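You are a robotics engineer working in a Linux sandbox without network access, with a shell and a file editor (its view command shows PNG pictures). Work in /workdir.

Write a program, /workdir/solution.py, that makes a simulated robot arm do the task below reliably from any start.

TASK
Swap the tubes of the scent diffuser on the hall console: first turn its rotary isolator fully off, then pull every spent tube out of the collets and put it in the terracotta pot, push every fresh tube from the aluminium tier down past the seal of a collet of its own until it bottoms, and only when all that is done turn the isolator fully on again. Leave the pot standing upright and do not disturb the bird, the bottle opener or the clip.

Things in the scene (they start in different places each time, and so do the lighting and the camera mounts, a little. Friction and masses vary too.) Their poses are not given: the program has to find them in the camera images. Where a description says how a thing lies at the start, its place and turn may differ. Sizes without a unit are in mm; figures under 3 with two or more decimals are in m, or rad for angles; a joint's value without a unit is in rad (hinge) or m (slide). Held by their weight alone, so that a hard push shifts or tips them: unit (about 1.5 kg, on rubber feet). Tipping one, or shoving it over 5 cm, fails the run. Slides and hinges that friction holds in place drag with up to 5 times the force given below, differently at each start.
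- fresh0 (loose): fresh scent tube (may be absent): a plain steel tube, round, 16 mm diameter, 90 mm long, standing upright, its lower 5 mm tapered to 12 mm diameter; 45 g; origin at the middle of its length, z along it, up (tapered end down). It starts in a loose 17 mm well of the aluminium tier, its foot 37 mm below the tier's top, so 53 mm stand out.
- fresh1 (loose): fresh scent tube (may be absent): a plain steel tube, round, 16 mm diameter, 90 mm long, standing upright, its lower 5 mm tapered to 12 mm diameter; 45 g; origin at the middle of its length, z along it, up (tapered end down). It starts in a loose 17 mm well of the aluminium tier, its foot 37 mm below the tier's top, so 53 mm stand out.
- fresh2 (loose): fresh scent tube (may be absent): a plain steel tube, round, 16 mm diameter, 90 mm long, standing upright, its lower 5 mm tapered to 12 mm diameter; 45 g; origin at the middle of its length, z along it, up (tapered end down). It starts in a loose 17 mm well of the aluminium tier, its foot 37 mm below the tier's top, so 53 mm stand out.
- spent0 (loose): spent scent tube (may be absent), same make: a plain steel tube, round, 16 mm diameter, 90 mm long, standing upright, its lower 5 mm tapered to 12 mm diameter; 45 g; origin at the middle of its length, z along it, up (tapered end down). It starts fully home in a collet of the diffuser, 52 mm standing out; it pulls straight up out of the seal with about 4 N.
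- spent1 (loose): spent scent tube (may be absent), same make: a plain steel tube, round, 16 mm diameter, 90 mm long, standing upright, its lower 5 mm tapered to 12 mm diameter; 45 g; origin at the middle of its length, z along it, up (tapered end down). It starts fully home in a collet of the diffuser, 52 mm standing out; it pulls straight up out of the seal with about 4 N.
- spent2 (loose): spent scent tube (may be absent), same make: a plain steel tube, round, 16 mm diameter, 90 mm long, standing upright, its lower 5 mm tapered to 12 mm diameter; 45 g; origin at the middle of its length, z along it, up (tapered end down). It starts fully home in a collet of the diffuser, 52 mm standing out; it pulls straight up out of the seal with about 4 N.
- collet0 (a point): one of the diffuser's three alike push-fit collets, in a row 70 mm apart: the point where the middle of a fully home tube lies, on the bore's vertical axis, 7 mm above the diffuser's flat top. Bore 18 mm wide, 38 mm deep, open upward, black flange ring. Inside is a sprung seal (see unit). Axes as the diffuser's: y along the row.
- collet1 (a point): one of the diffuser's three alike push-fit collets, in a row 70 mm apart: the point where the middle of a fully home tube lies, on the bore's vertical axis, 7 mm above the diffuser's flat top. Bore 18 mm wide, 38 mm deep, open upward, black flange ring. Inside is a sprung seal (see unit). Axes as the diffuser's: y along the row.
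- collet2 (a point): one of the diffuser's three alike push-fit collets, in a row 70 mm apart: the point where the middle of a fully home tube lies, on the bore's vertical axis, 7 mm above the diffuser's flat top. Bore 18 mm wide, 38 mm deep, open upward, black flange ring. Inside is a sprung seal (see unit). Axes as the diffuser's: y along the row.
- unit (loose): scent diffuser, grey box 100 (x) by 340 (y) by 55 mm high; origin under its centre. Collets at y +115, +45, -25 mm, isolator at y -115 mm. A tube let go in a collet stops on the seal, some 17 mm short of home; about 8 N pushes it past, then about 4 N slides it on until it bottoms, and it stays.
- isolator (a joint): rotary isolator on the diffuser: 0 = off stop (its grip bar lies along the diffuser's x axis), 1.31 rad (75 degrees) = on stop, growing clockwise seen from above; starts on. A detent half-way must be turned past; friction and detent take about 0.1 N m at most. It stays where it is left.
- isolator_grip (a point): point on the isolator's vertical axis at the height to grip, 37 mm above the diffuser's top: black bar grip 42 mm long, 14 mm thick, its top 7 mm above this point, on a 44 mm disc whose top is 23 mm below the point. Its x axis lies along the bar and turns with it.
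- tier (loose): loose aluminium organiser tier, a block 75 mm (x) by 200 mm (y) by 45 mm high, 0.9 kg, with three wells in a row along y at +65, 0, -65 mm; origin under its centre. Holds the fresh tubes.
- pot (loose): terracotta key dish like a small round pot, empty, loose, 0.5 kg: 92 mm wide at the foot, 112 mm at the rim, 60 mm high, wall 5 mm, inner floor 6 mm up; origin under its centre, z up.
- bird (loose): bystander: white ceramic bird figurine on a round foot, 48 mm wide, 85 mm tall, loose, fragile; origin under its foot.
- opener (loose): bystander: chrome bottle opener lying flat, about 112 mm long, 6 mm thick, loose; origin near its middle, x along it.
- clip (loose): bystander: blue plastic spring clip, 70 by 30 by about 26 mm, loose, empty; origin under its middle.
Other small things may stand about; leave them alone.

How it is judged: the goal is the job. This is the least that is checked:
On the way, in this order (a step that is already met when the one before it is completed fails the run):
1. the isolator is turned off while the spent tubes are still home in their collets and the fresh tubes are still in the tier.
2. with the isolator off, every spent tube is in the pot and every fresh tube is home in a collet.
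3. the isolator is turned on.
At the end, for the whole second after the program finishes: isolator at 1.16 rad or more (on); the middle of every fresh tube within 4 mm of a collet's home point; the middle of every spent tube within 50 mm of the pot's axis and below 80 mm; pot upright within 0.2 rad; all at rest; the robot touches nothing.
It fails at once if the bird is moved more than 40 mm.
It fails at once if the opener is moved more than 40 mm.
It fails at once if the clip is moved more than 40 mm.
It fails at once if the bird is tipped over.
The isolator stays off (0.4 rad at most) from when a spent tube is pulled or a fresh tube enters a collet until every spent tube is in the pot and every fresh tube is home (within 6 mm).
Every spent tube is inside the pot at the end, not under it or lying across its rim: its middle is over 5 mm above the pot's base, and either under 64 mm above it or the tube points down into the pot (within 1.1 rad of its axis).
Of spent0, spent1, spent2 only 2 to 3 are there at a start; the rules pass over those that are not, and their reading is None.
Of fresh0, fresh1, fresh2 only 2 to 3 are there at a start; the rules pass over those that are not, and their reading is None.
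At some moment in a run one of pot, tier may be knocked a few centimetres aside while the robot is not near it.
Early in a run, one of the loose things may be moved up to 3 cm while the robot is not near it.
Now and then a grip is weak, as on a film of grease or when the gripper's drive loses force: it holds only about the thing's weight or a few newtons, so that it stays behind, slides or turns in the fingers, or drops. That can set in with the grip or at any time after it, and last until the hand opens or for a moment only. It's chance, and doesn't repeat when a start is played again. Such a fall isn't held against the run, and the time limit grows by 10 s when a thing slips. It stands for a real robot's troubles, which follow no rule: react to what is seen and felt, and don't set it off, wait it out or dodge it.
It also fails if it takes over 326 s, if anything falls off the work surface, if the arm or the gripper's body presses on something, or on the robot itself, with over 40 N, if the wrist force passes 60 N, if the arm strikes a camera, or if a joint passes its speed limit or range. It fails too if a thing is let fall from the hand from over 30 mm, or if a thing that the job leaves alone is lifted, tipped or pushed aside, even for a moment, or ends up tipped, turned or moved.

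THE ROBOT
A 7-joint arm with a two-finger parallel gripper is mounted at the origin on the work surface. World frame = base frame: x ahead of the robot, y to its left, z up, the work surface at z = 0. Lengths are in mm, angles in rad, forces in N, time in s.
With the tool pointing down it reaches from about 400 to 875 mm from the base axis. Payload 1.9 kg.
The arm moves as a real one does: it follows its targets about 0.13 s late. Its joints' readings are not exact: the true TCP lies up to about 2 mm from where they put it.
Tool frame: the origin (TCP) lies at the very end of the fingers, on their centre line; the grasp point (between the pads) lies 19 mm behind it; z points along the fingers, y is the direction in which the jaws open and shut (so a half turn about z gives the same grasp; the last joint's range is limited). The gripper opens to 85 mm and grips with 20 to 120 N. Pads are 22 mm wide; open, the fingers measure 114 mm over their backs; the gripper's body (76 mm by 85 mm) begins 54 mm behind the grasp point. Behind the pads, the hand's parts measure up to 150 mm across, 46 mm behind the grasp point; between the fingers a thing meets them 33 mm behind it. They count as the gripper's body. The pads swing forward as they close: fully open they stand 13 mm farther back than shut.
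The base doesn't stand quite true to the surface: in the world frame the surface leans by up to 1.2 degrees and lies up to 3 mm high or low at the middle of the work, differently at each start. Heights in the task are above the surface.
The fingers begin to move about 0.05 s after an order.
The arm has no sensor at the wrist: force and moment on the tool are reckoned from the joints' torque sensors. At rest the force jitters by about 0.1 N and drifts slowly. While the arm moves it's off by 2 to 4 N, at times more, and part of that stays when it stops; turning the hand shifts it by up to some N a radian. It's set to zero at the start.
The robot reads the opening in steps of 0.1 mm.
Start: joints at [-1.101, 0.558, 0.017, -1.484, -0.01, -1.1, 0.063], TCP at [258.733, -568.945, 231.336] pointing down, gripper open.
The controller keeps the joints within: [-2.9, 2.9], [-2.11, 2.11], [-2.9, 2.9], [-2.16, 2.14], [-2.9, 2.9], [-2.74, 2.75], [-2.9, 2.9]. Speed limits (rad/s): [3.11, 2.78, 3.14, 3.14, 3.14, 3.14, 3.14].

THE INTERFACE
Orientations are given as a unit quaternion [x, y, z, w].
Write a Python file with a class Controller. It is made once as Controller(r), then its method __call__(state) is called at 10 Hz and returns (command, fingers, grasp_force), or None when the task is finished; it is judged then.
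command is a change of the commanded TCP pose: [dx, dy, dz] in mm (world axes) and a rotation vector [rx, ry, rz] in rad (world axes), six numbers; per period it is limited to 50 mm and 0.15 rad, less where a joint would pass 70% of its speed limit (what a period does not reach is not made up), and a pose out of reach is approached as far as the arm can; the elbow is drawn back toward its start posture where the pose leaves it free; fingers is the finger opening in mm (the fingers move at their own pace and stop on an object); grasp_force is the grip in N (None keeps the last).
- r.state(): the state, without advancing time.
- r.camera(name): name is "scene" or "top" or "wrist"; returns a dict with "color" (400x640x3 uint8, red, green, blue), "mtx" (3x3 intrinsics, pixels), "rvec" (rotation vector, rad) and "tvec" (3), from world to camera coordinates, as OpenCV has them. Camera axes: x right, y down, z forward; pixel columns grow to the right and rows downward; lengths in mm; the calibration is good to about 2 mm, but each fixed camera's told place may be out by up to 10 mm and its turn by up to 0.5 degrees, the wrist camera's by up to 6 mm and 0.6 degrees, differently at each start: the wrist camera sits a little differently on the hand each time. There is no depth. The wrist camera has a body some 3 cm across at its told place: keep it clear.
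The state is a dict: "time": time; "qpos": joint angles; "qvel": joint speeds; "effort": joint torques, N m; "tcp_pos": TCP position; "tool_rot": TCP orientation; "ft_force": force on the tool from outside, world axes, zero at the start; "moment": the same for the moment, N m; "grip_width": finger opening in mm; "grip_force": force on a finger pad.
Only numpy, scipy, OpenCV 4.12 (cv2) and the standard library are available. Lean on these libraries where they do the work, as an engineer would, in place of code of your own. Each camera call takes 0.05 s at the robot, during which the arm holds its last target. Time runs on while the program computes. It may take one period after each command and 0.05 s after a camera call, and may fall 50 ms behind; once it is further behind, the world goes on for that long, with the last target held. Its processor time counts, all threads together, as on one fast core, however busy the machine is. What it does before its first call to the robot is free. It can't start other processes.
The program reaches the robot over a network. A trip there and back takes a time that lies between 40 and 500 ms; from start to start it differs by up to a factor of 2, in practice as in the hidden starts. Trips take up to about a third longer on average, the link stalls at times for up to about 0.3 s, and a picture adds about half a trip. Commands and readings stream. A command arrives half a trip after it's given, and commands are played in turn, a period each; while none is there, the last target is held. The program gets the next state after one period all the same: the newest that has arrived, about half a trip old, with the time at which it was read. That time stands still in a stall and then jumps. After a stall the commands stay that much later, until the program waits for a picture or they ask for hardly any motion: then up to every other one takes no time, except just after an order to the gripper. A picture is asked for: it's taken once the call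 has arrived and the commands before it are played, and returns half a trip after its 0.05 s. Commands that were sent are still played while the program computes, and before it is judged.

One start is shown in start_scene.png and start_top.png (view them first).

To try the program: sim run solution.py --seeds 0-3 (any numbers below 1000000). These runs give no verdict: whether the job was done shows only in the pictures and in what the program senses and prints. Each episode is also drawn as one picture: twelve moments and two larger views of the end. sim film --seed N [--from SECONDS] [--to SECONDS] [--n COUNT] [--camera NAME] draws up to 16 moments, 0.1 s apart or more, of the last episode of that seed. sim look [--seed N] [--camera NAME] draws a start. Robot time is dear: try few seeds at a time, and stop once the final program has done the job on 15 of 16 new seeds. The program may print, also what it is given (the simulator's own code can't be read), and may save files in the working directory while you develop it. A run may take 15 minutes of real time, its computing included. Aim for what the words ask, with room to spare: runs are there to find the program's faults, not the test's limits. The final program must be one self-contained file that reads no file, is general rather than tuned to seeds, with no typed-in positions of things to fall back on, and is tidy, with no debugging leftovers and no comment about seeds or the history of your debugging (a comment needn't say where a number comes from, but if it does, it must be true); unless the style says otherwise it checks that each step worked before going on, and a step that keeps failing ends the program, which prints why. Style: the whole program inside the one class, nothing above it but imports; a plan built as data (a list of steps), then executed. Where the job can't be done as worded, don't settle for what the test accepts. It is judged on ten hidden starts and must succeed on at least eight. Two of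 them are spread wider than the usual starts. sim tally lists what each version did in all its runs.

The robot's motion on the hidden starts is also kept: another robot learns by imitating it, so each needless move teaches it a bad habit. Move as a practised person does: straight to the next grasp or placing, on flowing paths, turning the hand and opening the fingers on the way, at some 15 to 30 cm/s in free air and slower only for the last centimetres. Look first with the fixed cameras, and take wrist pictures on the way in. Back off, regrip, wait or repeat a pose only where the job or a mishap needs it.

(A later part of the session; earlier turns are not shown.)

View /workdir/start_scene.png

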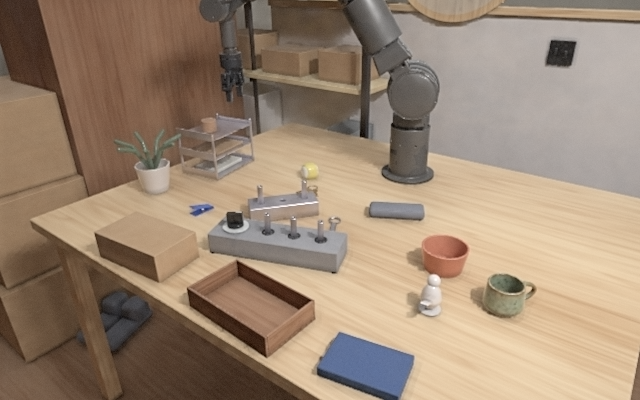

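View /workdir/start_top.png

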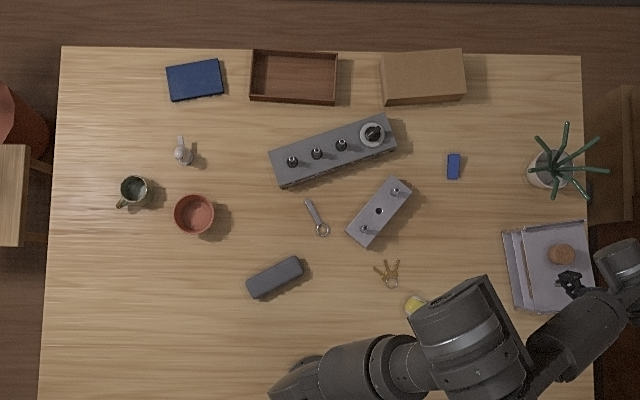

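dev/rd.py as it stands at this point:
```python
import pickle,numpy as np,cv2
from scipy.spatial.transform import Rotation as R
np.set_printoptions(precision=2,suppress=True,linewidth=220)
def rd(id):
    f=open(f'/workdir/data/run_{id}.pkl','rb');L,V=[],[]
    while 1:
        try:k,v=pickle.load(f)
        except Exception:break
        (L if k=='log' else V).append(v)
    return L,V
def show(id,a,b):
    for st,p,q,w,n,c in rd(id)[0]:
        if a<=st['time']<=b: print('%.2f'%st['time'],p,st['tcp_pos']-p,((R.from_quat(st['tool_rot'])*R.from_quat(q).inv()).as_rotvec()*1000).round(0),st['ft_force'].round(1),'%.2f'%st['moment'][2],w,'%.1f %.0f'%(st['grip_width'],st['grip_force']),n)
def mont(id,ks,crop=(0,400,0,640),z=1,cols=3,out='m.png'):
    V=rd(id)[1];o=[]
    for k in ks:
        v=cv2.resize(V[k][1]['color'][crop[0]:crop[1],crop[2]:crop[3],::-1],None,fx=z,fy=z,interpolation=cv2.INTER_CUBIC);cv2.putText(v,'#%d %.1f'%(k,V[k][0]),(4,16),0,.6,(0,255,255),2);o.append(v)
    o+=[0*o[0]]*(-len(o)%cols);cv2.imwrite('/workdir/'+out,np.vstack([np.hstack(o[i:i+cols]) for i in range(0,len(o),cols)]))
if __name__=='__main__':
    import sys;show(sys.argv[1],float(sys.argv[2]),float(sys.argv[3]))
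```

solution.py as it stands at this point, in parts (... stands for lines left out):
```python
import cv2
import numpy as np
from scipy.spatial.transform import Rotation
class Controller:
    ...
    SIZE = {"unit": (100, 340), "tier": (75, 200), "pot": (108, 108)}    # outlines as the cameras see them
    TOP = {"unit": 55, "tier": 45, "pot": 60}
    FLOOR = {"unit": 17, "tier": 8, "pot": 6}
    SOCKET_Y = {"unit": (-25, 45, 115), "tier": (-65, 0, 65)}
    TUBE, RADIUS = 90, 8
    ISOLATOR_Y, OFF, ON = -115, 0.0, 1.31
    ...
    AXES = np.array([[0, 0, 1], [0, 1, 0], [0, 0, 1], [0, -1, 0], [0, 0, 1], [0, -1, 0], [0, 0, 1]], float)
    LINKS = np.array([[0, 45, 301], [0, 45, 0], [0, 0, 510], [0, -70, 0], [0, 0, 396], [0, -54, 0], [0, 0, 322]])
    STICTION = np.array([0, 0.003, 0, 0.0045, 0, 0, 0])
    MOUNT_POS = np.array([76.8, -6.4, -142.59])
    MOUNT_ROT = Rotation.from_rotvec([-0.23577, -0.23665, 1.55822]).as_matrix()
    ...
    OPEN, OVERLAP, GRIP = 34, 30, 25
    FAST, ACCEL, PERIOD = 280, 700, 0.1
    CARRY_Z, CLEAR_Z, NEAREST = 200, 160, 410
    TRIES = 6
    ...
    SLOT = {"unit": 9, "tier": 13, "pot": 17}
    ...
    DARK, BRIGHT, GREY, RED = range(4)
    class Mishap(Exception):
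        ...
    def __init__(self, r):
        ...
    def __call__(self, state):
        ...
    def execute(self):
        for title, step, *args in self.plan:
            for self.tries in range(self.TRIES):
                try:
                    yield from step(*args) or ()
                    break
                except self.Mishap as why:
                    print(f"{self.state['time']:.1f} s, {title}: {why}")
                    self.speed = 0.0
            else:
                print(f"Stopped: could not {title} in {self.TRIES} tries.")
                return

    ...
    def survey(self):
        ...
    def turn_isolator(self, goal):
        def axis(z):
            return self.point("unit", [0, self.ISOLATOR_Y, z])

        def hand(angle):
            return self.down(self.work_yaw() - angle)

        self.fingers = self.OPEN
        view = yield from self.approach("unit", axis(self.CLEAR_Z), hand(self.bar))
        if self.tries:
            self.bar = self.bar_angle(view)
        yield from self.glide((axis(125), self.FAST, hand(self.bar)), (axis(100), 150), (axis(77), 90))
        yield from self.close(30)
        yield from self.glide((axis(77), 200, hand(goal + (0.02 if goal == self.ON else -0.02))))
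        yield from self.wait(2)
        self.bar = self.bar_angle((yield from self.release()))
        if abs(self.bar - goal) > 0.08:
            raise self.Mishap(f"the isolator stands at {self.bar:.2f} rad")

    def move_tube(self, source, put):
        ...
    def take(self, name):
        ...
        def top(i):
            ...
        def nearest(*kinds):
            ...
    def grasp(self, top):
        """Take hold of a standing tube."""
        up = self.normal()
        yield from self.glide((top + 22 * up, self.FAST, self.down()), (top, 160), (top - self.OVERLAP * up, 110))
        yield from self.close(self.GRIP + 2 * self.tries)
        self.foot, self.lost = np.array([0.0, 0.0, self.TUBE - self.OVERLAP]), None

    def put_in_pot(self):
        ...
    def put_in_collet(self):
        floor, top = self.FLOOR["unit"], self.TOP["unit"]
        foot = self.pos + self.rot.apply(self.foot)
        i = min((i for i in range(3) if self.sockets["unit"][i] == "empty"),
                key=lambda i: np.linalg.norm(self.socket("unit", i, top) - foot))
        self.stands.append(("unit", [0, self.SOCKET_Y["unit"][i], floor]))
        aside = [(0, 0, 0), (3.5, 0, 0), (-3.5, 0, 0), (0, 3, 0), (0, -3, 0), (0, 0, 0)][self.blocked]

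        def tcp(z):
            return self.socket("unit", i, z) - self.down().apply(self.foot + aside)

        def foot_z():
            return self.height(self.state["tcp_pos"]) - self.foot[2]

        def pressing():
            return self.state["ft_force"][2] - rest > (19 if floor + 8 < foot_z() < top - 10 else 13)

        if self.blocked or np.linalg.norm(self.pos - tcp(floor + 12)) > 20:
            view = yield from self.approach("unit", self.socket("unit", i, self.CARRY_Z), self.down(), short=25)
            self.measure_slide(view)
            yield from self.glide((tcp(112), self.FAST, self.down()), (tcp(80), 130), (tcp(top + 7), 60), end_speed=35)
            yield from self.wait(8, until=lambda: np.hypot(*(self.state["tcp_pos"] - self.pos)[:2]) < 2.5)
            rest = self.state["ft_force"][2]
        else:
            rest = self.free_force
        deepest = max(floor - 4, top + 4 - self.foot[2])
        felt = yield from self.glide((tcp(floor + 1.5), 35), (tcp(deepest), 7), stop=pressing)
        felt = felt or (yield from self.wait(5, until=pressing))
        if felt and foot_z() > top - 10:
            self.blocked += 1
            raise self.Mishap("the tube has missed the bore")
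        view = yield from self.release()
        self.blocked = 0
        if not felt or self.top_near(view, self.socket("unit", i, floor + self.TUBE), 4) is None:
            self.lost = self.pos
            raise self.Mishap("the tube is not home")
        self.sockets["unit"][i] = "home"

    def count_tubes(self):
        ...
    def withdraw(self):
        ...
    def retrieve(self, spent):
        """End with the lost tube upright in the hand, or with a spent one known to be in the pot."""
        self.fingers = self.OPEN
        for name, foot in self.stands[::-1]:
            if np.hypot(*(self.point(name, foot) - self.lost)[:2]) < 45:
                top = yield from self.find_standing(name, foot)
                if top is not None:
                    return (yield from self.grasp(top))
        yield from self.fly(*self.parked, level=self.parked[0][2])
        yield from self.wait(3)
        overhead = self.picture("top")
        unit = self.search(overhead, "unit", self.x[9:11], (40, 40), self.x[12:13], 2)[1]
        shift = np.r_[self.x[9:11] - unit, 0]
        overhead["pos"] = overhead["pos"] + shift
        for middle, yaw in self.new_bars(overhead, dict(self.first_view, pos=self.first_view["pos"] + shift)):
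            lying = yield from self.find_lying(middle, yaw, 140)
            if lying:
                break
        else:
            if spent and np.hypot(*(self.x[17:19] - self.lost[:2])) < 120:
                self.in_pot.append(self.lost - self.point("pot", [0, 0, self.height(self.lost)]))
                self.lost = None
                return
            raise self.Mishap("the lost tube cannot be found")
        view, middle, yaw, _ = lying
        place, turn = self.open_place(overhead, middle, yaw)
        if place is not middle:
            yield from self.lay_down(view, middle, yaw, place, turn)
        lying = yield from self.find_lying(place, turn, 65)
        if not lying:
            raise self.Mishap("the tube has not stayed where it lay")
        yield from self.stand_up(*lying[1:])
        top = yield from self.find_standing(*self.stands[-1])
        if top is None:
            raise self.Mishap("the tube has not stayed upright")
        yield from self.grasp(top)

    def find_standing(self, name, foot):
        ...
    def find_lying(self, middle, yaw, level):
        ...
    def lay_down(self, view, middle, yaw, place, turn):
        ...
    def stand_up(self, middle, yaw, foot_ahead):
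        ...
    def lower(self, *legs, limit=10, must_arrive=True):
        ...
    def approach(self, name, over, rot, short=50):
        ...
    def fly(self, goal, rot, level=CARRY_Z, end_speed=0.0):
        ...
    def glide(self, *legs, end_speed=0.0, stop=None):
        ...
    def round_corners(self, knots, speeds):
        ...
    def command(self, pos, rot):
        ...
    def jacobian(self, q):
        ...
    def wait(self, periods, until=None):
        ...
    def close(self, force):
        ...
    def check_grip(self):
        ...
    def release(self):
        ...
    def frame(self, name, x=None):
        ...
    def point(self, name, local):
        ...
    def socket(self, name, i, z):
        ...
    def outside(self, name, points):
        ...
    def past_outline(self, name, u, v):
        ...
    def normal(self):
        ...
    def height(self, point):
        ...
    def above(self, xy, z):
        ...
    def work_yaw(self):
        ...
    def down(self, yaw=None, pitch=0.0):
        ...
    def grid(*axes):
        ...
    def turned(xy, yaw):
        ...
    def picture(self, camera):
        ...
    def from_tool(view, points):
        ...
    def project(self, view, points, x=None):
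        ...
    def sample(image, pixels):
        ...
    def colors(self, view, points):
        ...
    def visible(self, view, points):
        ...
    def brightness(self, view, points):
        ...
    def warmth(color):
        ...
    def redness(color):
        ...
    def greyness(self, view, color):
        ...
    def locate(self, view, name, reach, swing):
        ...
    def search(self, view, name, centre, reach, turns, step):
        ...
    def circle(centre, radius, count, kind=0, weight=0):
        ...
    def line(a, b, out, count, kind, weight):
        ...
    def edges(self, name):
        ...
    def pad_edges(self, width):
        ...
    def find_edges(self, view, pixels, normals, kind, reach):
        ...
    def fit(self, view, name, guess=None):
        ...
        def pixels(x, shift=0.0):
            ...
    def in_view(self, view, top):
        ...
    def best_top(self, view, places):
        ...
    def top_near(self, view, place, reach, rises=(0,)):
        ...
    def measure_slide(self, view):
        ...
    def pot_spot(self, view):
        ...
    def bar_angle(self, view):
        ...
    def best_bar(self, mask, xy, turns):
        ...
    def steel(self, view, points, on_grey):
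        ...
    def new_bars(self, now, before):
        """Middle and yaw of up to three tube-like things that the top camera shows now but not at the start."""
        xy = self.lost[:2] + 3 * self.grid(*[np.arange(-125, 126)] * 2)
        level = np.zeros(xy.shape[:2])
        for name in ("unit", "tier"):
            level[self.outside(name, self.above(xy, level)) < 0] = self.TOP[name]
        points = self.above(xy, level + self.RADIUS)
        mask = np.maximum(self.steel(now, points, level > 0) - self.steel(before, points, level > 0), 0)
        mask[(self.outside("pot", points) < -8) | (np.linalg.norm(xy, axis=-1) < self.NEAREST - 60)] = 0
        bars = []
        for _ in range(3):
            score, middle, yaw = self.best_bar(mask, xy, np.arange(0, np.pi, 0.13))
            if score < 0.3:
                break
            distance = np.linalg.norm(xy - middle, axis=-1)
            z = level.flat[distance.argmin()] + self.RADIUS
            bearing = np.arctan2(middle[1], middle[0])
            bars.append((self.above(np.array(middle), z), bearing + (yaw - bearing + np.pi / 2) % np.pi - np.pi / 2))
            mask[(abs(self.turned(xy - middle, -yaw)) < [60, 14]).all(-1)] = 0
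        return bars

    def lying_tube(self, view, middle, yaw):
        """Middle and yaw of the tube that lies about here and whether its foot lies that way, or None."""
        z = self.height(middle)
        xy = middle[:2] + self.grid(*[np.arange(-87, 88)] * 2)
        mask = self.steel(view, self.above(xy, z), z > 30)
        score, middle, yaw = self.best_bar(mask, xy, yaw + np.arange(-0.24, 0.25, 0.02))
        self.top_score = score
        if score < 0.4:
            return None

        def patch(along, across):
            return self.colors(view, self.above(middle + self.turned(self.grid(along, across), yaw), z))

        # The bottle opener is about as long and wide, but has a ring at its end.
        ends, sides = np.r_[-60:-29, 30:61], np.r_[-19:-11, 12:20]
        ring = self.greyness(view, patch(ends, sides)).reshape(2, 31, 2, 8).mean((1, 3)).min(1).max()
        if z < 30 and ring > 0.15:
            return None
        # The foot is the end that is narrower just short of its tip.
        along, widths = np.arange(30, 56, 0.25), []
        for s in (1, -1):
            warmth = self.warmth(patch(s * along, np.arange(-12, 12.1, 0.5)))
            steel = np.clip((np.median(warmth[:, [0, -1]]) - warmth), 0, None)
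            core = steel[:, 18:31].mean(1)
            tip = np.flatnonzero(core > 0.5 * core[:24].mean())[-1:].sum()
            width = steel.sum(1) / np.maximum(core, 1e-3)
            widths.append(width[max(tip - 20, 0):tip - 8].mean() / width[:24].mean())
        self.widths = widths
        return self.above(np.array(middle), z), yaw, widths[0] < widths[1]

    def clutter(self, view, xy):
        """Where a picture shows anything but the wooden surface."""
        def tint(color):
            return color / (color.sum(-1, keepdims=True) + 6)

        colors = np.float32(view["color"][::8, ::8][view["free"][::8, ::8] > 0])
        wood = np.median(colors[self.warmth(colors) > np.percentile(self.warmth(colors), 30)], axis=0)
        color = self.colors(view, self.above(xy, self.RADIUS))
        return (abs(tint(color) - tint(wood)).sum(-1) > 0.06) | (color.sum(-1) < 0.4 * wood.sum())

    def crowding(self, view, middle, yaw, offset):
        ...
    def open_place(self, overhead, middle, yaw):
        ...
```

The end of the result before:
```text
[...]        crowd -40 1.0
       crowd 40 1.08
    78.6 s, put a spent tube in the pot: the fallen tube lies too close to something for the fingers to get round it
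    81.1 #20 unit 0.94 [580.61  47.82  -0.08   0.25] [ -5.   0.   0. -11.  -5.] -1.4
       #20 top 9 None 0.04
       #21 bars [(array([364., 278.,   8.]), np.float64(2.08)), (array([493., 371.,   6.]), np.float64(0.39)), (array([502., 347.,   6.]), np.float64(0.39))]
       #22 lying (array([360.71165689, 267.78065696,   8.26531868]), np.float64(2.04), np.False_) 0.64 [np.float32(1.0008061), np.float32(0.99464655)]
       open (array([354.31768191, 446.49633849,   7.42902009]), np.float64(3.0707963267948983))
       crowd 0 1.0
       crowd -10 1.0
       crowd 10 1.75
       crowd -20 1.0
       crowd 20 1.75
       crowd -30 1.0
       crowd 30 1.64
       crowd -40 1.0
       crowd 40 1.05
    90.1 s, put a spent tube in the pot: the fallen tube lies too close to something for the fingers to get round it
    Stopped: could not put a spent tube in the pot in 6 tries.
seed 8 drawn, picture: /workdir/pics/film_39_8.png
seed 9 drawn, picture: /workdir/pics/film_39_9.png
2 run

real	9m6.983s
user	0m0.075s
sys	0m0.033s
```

```bash
cd /workdir; python3 -c "
import sys;sys.path.insert(0,'dev')
from rd import *
mont(344317,[6,8,16,18,19,20],out='m0.png');mont(876880,[7,8,9,10,12,13],out='m1.png')
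cv2.imwrite('m.png',np.vstack([cv2.imread('m0.png'),cv2.imread('m1.png')]))"; python3 dev/rd.py 876880 32 45 | cut -c1-150 | awk 'NR%2==0'
```

View /workdir/m.png

```text
32.13 [304.86 442.21 199.49] [-9.93  5.7   3.65] [-130.  -48. -355.] [-4.   4.6 -1.7] -0.47 34 34.0 0 move_tube/retrieve/stand_up/fly/glide
32.34 [312.45 440.14 199.45] [-11.53   4.79   3.19] [-187.  -76. -388.] [-7.2  4.1 -1.8] -0.60 34 34.0 0 move_tube/retrieve/stand_up/fly/glide
32.54 [320.05 438.08 199.4 ] [-11.63   4.21   4.05] [-194.  -80. -400.] [-8.2  4.2 -0.4] -0.79 34 34.0 0 move_tube/retrieve/stand_up/fly/glide
32.73 [327.64 436.01 199.35] [-10.54   4.56   5.55] [-200.  -90. -427.] [-6.9  3.5  0.1] -0.76 34 34.0 0 move_tube/retrieve/stand_up/fly/glide
32.94 [335.23 433.94 199.3 ] [-14.53   0.12   3.04] [-208.  -88. -421.] [-8.1  1.5 -1.9] -0.77 34 34.0 0 move_tube/retrieve/stand_up/fly/glide
33.12 [342.82 431.87 199.26] [-13.18   2.86   2.61] [-220.  -93. -451.] [-8.7 -0.7  0.4] -0.86 34 34.0 0 move_tube/retrieve/stand_up/fly/glide
33.34 [349.56 430.03 199.05] [-12.82   0.77   2.18] [-198.  -83. -398.] [-8.   1.5 -1.3] -0.81 34 34.0 0 move_tube/retrieve/stand_up/fly/glide
33.54 [354.14 428.72 184.58] [-12.45   2.18  17.82] [-155.  -58. -319.] [-6.4 -0.9  0.9] -0.65 34 34.0 0 move_tube/retrieve/stand_up/fly/glide
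33.73 [355.33 428.22 148.61] [-7.44  1.19 52.02] [ -87.  -32. -181.] [-8.3 -1.1  1.5] -0.82 34 34.0 0 move_tube/retrieve/stand_up/fly/glide
33.92 [355.   428.09 101.69] [-1.38 -0.03 84.05] [-25. -11. -59.] [-6.6 -1.2  3.4] -0.66 34 34.0 0 move_tube/retrieve/stand_up/fly/glide
34.12 [354.8  428.01  73.92] [-1.8  -0.89 77.74] [ -1.   6. -10.] [-4.7 -1.9  0.5] -0.49 34 34.0 0 move_tube/retrieve/stand_up/fly/glide
34.33 [354.75 427.99  66.82] [ 1.38  0.24 41.51] [ 3.  2. -9.] [-5.5 -2.8  2.3] -0.60 34 34.0 0 move_tube/retrieve/stand_up/glide
34.54 [354.62 427.93  48.18] [-0.98 -1.1  27.07] [-1.  6. -3.] [-4.2 -0.9 -0.9] -0.40 34 34.0 0 move_tube/retrieve/stand_up/glide
34.74 [354.49 427.88  28.74] [-0.12 -1.76 36.02] [-2. -1.  3.] [-4.4 -2.2  1.1] -0.49 34 34.0 0 move_tube/retrieve/stand_up/glide
34.94 [354.4  427.84  16.32] [ 0.78 -1.71 29.1 ] [-2. -2.  3.] [-4.  -2.3  2.2] -0.44 34 34.0 0 move_tube/retrieve/stand_up/glide
35.13 [354.4  427.84  16.32] [ 0.56 -0.52 10.58] [-0.  1.  0.] [-7.1 -2.4  0.8] -0.70 34 34.0 0 move_tube/retrieve/stand_up/lower/wait
35.33 [354.4  427.84  16.32] [1.51 0.45 0.31] [ 1.  0. -2.] [-6.8 -2.2 -0.3] -0.69 34 34.0 0 move_tube/retrieve/stand_up/lower/wait
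35.54 [354.39 427.84  14.92] [0.73 0.27 0.76] [ 1.  0. -2.] [-6.4 -2.   0.6] -0.62 34 34.0 0 move_tube/retrieve/stand_up/lower/glide
35.72 [354.38 427.83  13.32] [0.91 0.49 1.9 ] [ 2. -1. -3.] [-6.3 -1.7  0.5] -0.60 34 34.0 0 move_tube/retrieve/stand_up/lower/glide
35.94 [354.37 427.83  11.73] [1.48 0.59 3.48] [ 2. -2. -2.] [-7.1 -1.4  0.3] -0.66 34 34.0 0 move_tube/retrieve/stand_up/lower/glide
36.13 [354.36 427.83  10.32] [0.99 0.22 3.8 ] [ 2. -1. -1.] [-5.8 -1.1 -0.2] -0.53 34 34.0 0 move_tube/retrieve/stand_up/lower/glide
36.34 [354.36 427.83  10.32] [ 0.23 -0.15  1.34] [ 1.  1. -1.] [-6.1 -0.6  1.8] -0.52 0 34.0 0 move_tube/retrieve/stand_up/close/wait
36.45 [354.36 427.83  10.32] [ 0.12 -0.21  0.48] [ 1.  1. -1.] [-6.5 -1.2  1.9] -0.59 0 34.0 0 move_tube/retrieve/stand_up/close/wait
36.73 [354.39 427.84  14.1 ] [-0.01 -0.25 -3.61] [ 1.  2. -1.] [-6.  -1.   4.3] -0.57 0 13.5 39 move_tube/retrieve/stand_up/fly/glide
36.94 [354.52 427.89  33.14] [ -0.13  -0.31 -22.65] [ 1.  2. -1.] [-6.1 -1.   4.1] -0.54 0 13.5 39 move_tube/retrieve/stand_up/fly/glide
37.14 [354.66 427.95  53.75] [ -1.04  -0.77 -42.95] [-1.  4. -1.] [-6.4 -0.5  0.9] -0.54 0 13.5 39 move_tube/retrieve/stand_up/fly/glide
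37.34 [354.94 428.06  93.35] [ -0.42  -0.33 -67.62] [2. 2. 0.] [-4.9 -0.6 -1.8] -0.45 0 13.5 39 move_tube/retrieve/stand_up/fly/glide
37.53 [355.31 428.21 146.28] [  0.81   0.32 -99.65] [ 3. -1. -1.] [-5.1 -1.5 -2. ] -0.51 0 13.5 39 move_tube/retrieve/stand_up/fly/glide
37.73 [358.69 422.91 183.29] [  -3.38    5.17 -108.53] [22. 22. 13.] [-5.5 -0.1 -3. ] -0.46 0 13.5 39 move_tube/retrieve/stand_up/fly/glide
37.92 [369.91 403.69 199.29] [-18.12  21.96 -77.59] [91. 98. 68.] [-4.4 -2.7 -2.9] -0.52 0 13.5 39 move_tube/retrieve/stand_up/fly/glide
38.12 [385.36 376.91 199.96] [-33.26  46.62 -32.55] [187. 189. 135.] [-5.4 -1.2 -1.8] -0.54 0 13.5 39 move_tube/retrieve/stand_up/fly/glide
38.32 [403.74 345.05 200.44] [-43.06  69.69  -5.16] [272. 261. 179.] [-6.  -0.6 -2.3] -0.57 0 13.5 39 move_tube/retrieve/stand_up/fly/glide
38.53 [422.12 313.19 200.92] [-45.46  77.01   2.19] [299. 284. 197.] [-5.6  0.2 -0.8] -0.49 0 13.3 39 move_tube/retrieve/stand_up/fly/glide
38.74 [440.5  281.32 201.4 ] [-45.87  77.01   1.73] [299. 284. 196.] [-6.5 -0.2 -0.6] -0.61 0 13.3 39 move_tube/retrieve/stand_up/fly/glide
38.94 [458.88 249.45 201.89] [-46.15  77.06   1.58] [300. 283. 195.] [-7.8  1.6 -0.9] -0.68 0 13.3 39 move_tube/retrieve/stand_up/fly/glide
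39.13 [477.26 217.59 202.37] [-47.1   78.21   1.09] [306. 287. 198.] [-6.9  0.9 -2. ] -0.63 0 13.3 39 move_tube/retrieve/stand_up/fly/glide
39.34 [495.64 185.72 202.85] [-46.41  76.76   1.58] [302. 280. 193.] [-7.3  1.3 -1. ] -0.64 0 13.3 39 move_tube/retrieve/stand_up/fly/glide
39.54 [513.9  154.07 203.33] [-45.89  76.68   4.11] [306. 274. 193.] [-9.4  2.4 -2.1] -0.77 0 13.3 39 move_tube/retrieve/stand_up/fly/glide
39.74 [526.8  131.7  203.67] [-40.71  66.83   2.43] [268. 240. 166.] [-7.   4.5 -3.1] -0.60 0 13.3 39 move_tube/retrieve/stand_up/fly/glide
39.92 [532.37 122.05 203.82] [-29.72  47.     1.28] [192. 169. 111.] [-7.9  3.5 -2.9] -0.60 0 13.3 39 move_tube/retrieve/stand_up/fly/glide
40.13 [532.28 122.01 191.02] [-13.38  18.49  14.92] [82. 65. 35.] [-7.9  1.6 -2.8] -0.47 0 13.3 39 move_tube/retrieve/stand_up/glide
40.33 [532.14 121.96 171.22] [-4.97  4.64 34.86] [27. 14.  1.] [-7.9  3.4 -3. ] -0.52 0 13.3 39 move_tube/retrieve/stand_up/glide
40.54 [532.   121.9  151.42] [-0.11  0.65 47.28] [ 7. -3. -4.] [-6.   2.9 -1.8] -0.39 0 13.3 39 move_tube/retrieve/stand_up/glide
40.73 [531.86 121.84 131.61] [ 0.14 -0.03 49.49] [ 1. -4. -1.] [-6.3  0.3 -3. ] -0.26 0 13.3 39 move_tube/retrieve/stand_up/glide
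40.93 [531.77 121.81 118.82] [ 0.02  0.7  40.46] [ 2. -1.  1.] [-6.4  0.3 -1.3] -0.27 0 13.3 39 move_tube/retrieve/stand_up/glide
41.12 [531.77 121.81 118.82] [ 0.19 -0.13 22.08] [ 2. -1. -1.] [-5.3  1.9 -1.4] -0.32 0 13.3 39 move_tube/retrieve/stand_up/lower/wait
41.33 [531.77 121.81 118.82] [-0.22 -0.59  2.92] [ 1.  1. -1.] [-7.5  1.8 -3.8] -0.40 0 13.3 39 move_tube/retrieve/stand_up/lower/wait
41.53 [531.77 121.8  117.73] [-0.08 -0.58  0.67] [ 1.  0. -1.] [-7.2  1.9 -2.6] -0.39 0 13.3 39 move_tube/retrieve/stand_up/lower/glide
41.69 [531.76 121.8  116.37] [-0.08 -0.51  1.59] [ 1.  1. -1.] [-6.9  1.8 -2.7] -0.38 0 13.3 39 move_tube/retrieve/stand_up/lower/glide
41.94 [531.75 121.8  115.  ] [-0.15 -0.54  2.25] [ 1.  1. -1.] [-7.4  1.9 -2.3] -0.40 0 13.3 39 move_tube/retrieve/stand_up/lower/glide
42.13 [531.74 121.79 113.64] [-0.09 -0.45  2.9 ] [ 1.  0. -1.] [-8.   2.2 -2.8] -0.44 0 13.3 39 move_tube/retrieve/stand_up/lower/glide
42.34 [531.73 121.79 112.27] [ 0.11 -0.19  3.43] [ 3. -1. -1.] [-7.4  1.9 -2.4] -0.41 0 13.3 39 move_tube/retrieve/stand_up/lower/glide
42.54 [531.72 121.78 110.9 ] [0.29 0.04 4.03] [ 4. -2. -1.] [-7.6  1.8 -2. ] -0.41 0 13.3 39 move_tube/retrieve/stand_up/lower/glide
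42.73 [531.71 121.78 109.82] [0.45 0.24 4.46] [ 5. -2. -1.] [-7.6  2.  -2.1] -0.42 0 13.3 39 move_tube/retrieve/stand_up/lower/glide
42.92 [531.71 121.78 109.82] [ 0.61 -0.04  3.1 ] [ 3. -2. -0.] [-6.7  2.2  6. ] -0.37 34 13.3 39 move_tube/retrieve/stand_up/release/wait
43.49 [531.8  121.82 122.2 ] [  0.03  -0.43 -12.23] [ 2. -0.  0.] [-5.9  2.5 -2.8] -0.38 34 34.0 0 move_tube/retrieve/stand_up/glide
43.70 [531.99 121.9  149.82] [ -0.01  -0.29 -39.1 ] [ 3. -1.  0.] [-5.1  2.6 -4.2] -0.34 34 34.0 0 move_tube/retrieve/stand_up/glide
43.90 [532.18 121.97 177.44] [ -0.97  -1.05 -47.54] [0. 2. 0.] [-6.9  2.6 -5.7] -0.42 34 34.0 0 move_tube/retrieve/stand_up/glide
44.10 [532.27 122.01 189.82] [  0.04   0.1  -31.88] [4. 0. 1.] [-6.9  3.6 -4.7] -0.49 34 34.0 0 move_tube/retrieve/stand_up/glide
44.30 [532.26 121.88 191.29] [ 0.39  0.63 -9.36] [-23.  17.  56.] [-7.2  2.2 -4.7] -0.42 34 34.0 0 move_tube/retrieve/find_standing/approach/fly/glide
44.50 [532.23 121.55 195.17] [ 0.24  1.78 -4.77] [-90.  58. 188.] [-6.9  1.8 -4.3] -0.35 34 34.0 0 move_tube/retrieve/find_standing/approach/fly/glide
44.70 [532.19 121.09 200.67] [-0.12  0.29 -7.99] [-158.   98.  316.] [-5.4  2.2 -5.6] -0.34 34 34.0 0 move_tube/retrieve/find_standing/approach/fly/gl
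44.88 [532.15 120.61 206.23] [ 0.34 -2.22 -8.62] [-192.  116.  375.] [-6.1  3.7 -3.7] -0.47 34 34.0 0 move_tube/retrieve/find_standing/approach/fly/gl
```

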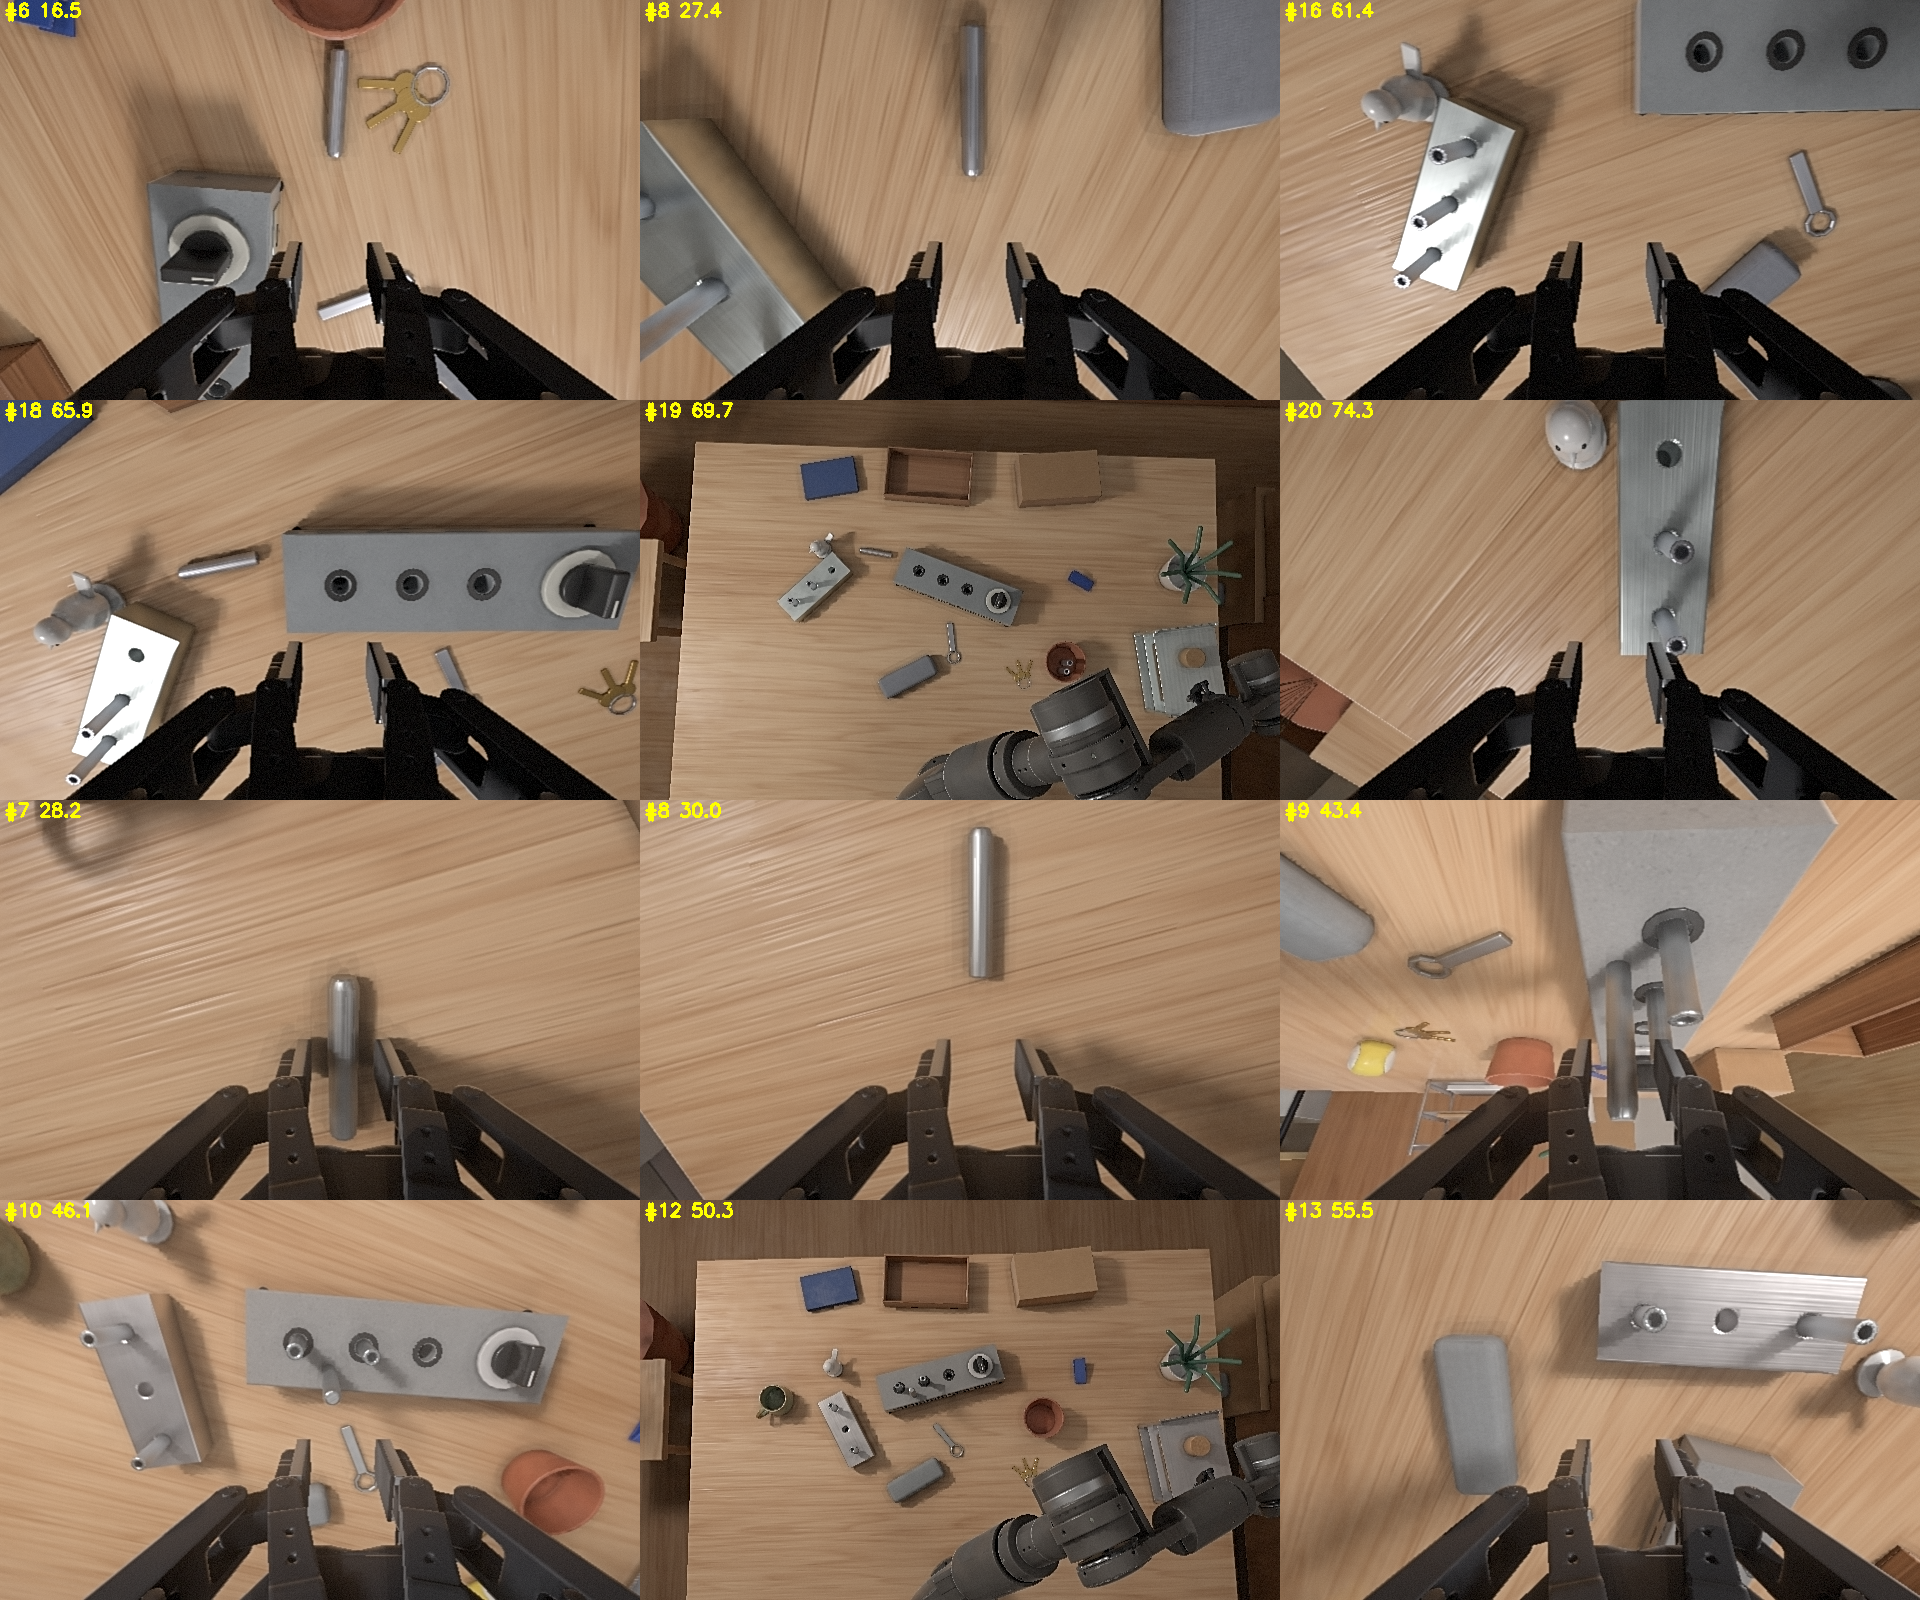

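```bash
cd /workdir; python3 - <<'E'
s=open('solution.py').read()
a=s.index("        # The bottle opener is about");b=s.index("    def clutter")
s=s[:a]+'''        # On wood, a tube has wood on both sides; the bottle opener, about as long and wide, has a ring at its end.
        beside = self.greyness(view, patch(np.arange(-60, 60), np.r_[-19:-11, 12:20])).reshape(4, 30, 2, 8).mean((1, 3))
        if z < 30 and (beside[1:3].mean(0).max() > 0.6 or beside[[0, 3]].min(1).max() > 0.15):
            return None
        # At the foot, the straight sides end some way short of the tip.
        along, across, tapers = np.arange(25, 56, 0.25), np.arange(-9, 9.1, 0.5), []
        for s in (1, -1):
            color = patch(s * along, across)
            unlike = np.linalg.norm(color - color[:48].mean(0), axis=-1)[:, abs(across) > 5.7].mean(1)
            warmth = self.warmth(color[:, abs(across) < 3]).mean(1)
            side_end, tip = ((c[48:] < (c[:48].mean() + c[-16:].mean()) / 2).sum() for c in (unlike, warmth))
            tapers.append(tip - side_end)
        self.widths = tapers
        return self.above(np.array(middle), z), yaw, tapers[0] > tapers[1]

'''+s[b:]
s=s.replace('''        mask = np.maximum(self.steel(now, points, level > 0) - self.steel(before, points, level > 0), 0)
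''','''        mask = np.maximum(self.steel(now, points, level > 0) - self.steel(before, points, level > 0), 0)
        for name in ("unit", "tier"):    # slivers left where these have shifted
            mask[abs(self.outside(name, points) - 8) < 10] *= 0.35
''')
s=s.replace('''        overhead["pos"] = overhead["pos"] + shift
''','''        overhead["pos"] = overhead["pos"] + shift
        for name in ("tier", "pot"):    # either may have been knocked aside since it was last seen
            k = self.SLOT[name]
            turns = self.x[k + 3] + np.arange(-0.5, 0.5, 0.04)
            score, xy, yaw = self.search(overhead, name, self.x[k:k + 2], (90, 90), turns, 3)
            if score > 0.5 and np.linalg.norm(self.x[k:k + 2] - xy) > 12:
                self.x[k:k + 2], self.x[k + 3] = xy, yaw
''')
s=s.replace('''            for self.tries in range(self.TRIES):
                try:
                    yield from step(*args) or ()
                    break
                except self.Mishap as why:
                    print(f"{self.state['time']:.1f} s, {title}: {why}")
                    self.speed = 0.0
            else:
                print(f"Stopped: could not {title} in {self.TRIES} tries.")
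                return
''','''            self.mishaps = []
            while True:
                try:
                    yield from step(*args) or ()
                    break
                except self.Mishap as why:
                    print(f"{self.state['time']:.1f} s, {title}: {why}")
                    self.mishaps.append(str(why))
                    self.speed = 0.0
                    if self.mishaps.count(str(why)) == self.TRIES:
                        print(f"Stopped: could not {title}, because {why}.")
                        return
''').replace("TRIES = 6","TRIES = 3    # the same mishap this often in one step ends the program")
s=s.replace("if self.tries:","if self.mishaps:").replace("self.GRIP + 2 * self.tries","self.GRIP + 5 * bool(self.mishaps)")
s=s.replace("[(0, 0, 0), (3.5, 0, 0), (-3.5, 0, 0), (0, 3, 0), (0, -3, 0), (0, 0, 0)][self.blocked]","[(0, 3.5, -3.5)[self.blocked], 0, 0]")
s=s.replace('''f"the isolator stands at {self.bar:.2f} rad"''','''"the isolator has not reached its stop"''')
open('solution.py','w').write(s)
E
cat > dev/off6.py <<'E'
import sys,time;sys.path.insert(0,'dev')
from rd import *
exec(open('solution.py').read())
def mk(id,k):
    V=rd(id)[1];c=Controller(None);c.x=V[k][2].copy();c.middle=V[k][3];c.unit_flip=0;c.widths=None;return c,V
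for id,k,m,y,truth in((521903,9,[423,204],1.82,0),(521903,7,[576,158],1.82,0),(344317,8,[413,223],-1.27,0),(344317,6,[375,-203],-1.88,0),(876880,8,[340,432],-.27,1),(876880,6,[493,-135],1,1),(344317,18,[643,223],1.43,'?'),(906626,11,[497,-72],0,1),(906626,9,[497,-72],0,1),(521903,24,[582,-245],-.97,0),(344317,20,[589,394],-.8,'no'),(876880,13,[364,278],2.08,'no')):
    c,V=mk(id,k);o=c.lying_tube(V[k][1],c.above(np.array(m,float),8),y);print(id,k,truth,o,round(c.top_score,2),c.widths)
c,V=mk(906626,9)
for y in(.2,.35):print('opener',c.lying_tube(V[9][1],c.above(np.array([480,40.]),8),y),c.top_score)
for id,k,lost in((344317,19,[600,150]),(876880,12,[530,120]),(906626,12,[450,250]),(665522,12,[450,250]),(521903,23,[580,-230])):
    c,V=mk(id,k);ov=V[k][1];unit=c.search(ov,'unit',c.x[9:11],(40,40),c.x[12:13],2)[1];sh=np.r_[c.x[9:11]-unit,0];ov['pos']=ov['pos']+sh
    for name in('tier','pot'):
        j=c.SLOT[name];sc,xy,yaw=c.search(ov,name,c.x[j:j+2],(90,90),c.x[j+3]+np.arange(-.5,.5,.04),3);print('  ',name,round(sc,2),c.x[j:j+2]-xy)
        if sc>.5 and np.linalg.norm(c.x[j:j+2]-xy)>12: c.x[j:j+2],c.x[j+3]=xy,yaw
    bb=c.best_bar
    def f(*a):
        o=bb(*a);print('     ',round(o[0],2),np.array(o[1]));return o
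    c.best_bar=f;c.lost=np.r_[lost,0.];c.new_bars(ov,dict(V[0][1],pos=V[0][1]['pos']+sh))
E
OMP_NUM_THREADS=1 python3 dev/off6.py
```

```text
521903 9 0 (array([423.  , 205.  ,  13.85]), np.float64(1.8199999999999998), np.False_) 0.74 [np.int64(1), np.int64(8)]
521903 7 0 (array([576.  , 158.  ,  13.73]), np.float64(1.8199999999999998), np.True_) 0.74 [np.int64(2), np.int64(-12)]
344317 8 0 (array([413.  , 224.  ,   8.45]), np.float64(-1.25), np.True_) 0.76 [np.int64(8), np.int64(3)]
344317 6 0 (array([ 375.  , -204.  ,    8.45]), np.float64(-1.88), np.False_) 0.82 [np.int64(0), np.int64(10)]
876880 8 1 (array([341.  , 431.  ,   7.41]), np.float64(-0.27000000000000013), np.True_) 0.84 [np.int64(12), np.int64(-9)]
876880 6 1 (array([ 493.  , -135.  ,    7.96]), np.float64(0.9999999999999999), np.True_) 0.78 [np.int64(13), np.int64(5)]
344317 18 ? (array([642.  , 225.  ,   7.38]), np.float64(1.4299999999999997), np.True_) 0.84 [np.int64(16), np.int64(2)]
906626 11 1 None 0.07 None
906626 9 1 (array([498. , -72. ,   6.6]), np.float64(-0.04000000000000009), np.True_) 0.9 [np.int64(1), np.int64(-8)]
521903 24 0 None 0.64 None
344317 20 no None 0.43 None
876880 13 no None 0.63 None
opener (array([468.  ,  13.  ,   7.97]), np.float64(0.3399999999999998), np.False_) 0.715671181678772
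opener (array([468.  ,  13.  ,   7.97]), np.float64(0.34999999999999987), np.False_) 0.7155367732048035
   tier 0.93 [-3.  0.]
   pot 0.92 [ 0. -3.]
      0.69 [645. 225.]
      0.34 [543. 387.]
      0.3 [501. 447.]
   tier 0.98 [ 54. -33.]
   pot 0.92 [9. 3.]
      0.42 [416. 297.]
      0.32 [509. 342.]
      0.24 [548. 132.]
   tier 0.94 [ 0. -3.]
   pot 0.9 [-9. -3.]
      0.51 [501. -65.]
      0.36 [393. 325.]
      0.27 [357. 358.]
   tier 0.95 [3. 3.]
   pot 0.89 [-15. -39.]
      0.74 [765.  58.]
      0.44 [450. 370.]
      0.19 [498. 295.]
   tier 0.88 [-3.  0.]
   pot 0.78 [-3.  0.]
      0.39 [ 271. -236.]
      0.42 [ 289. -251.]
      0.42 [ 295. -281.]
```

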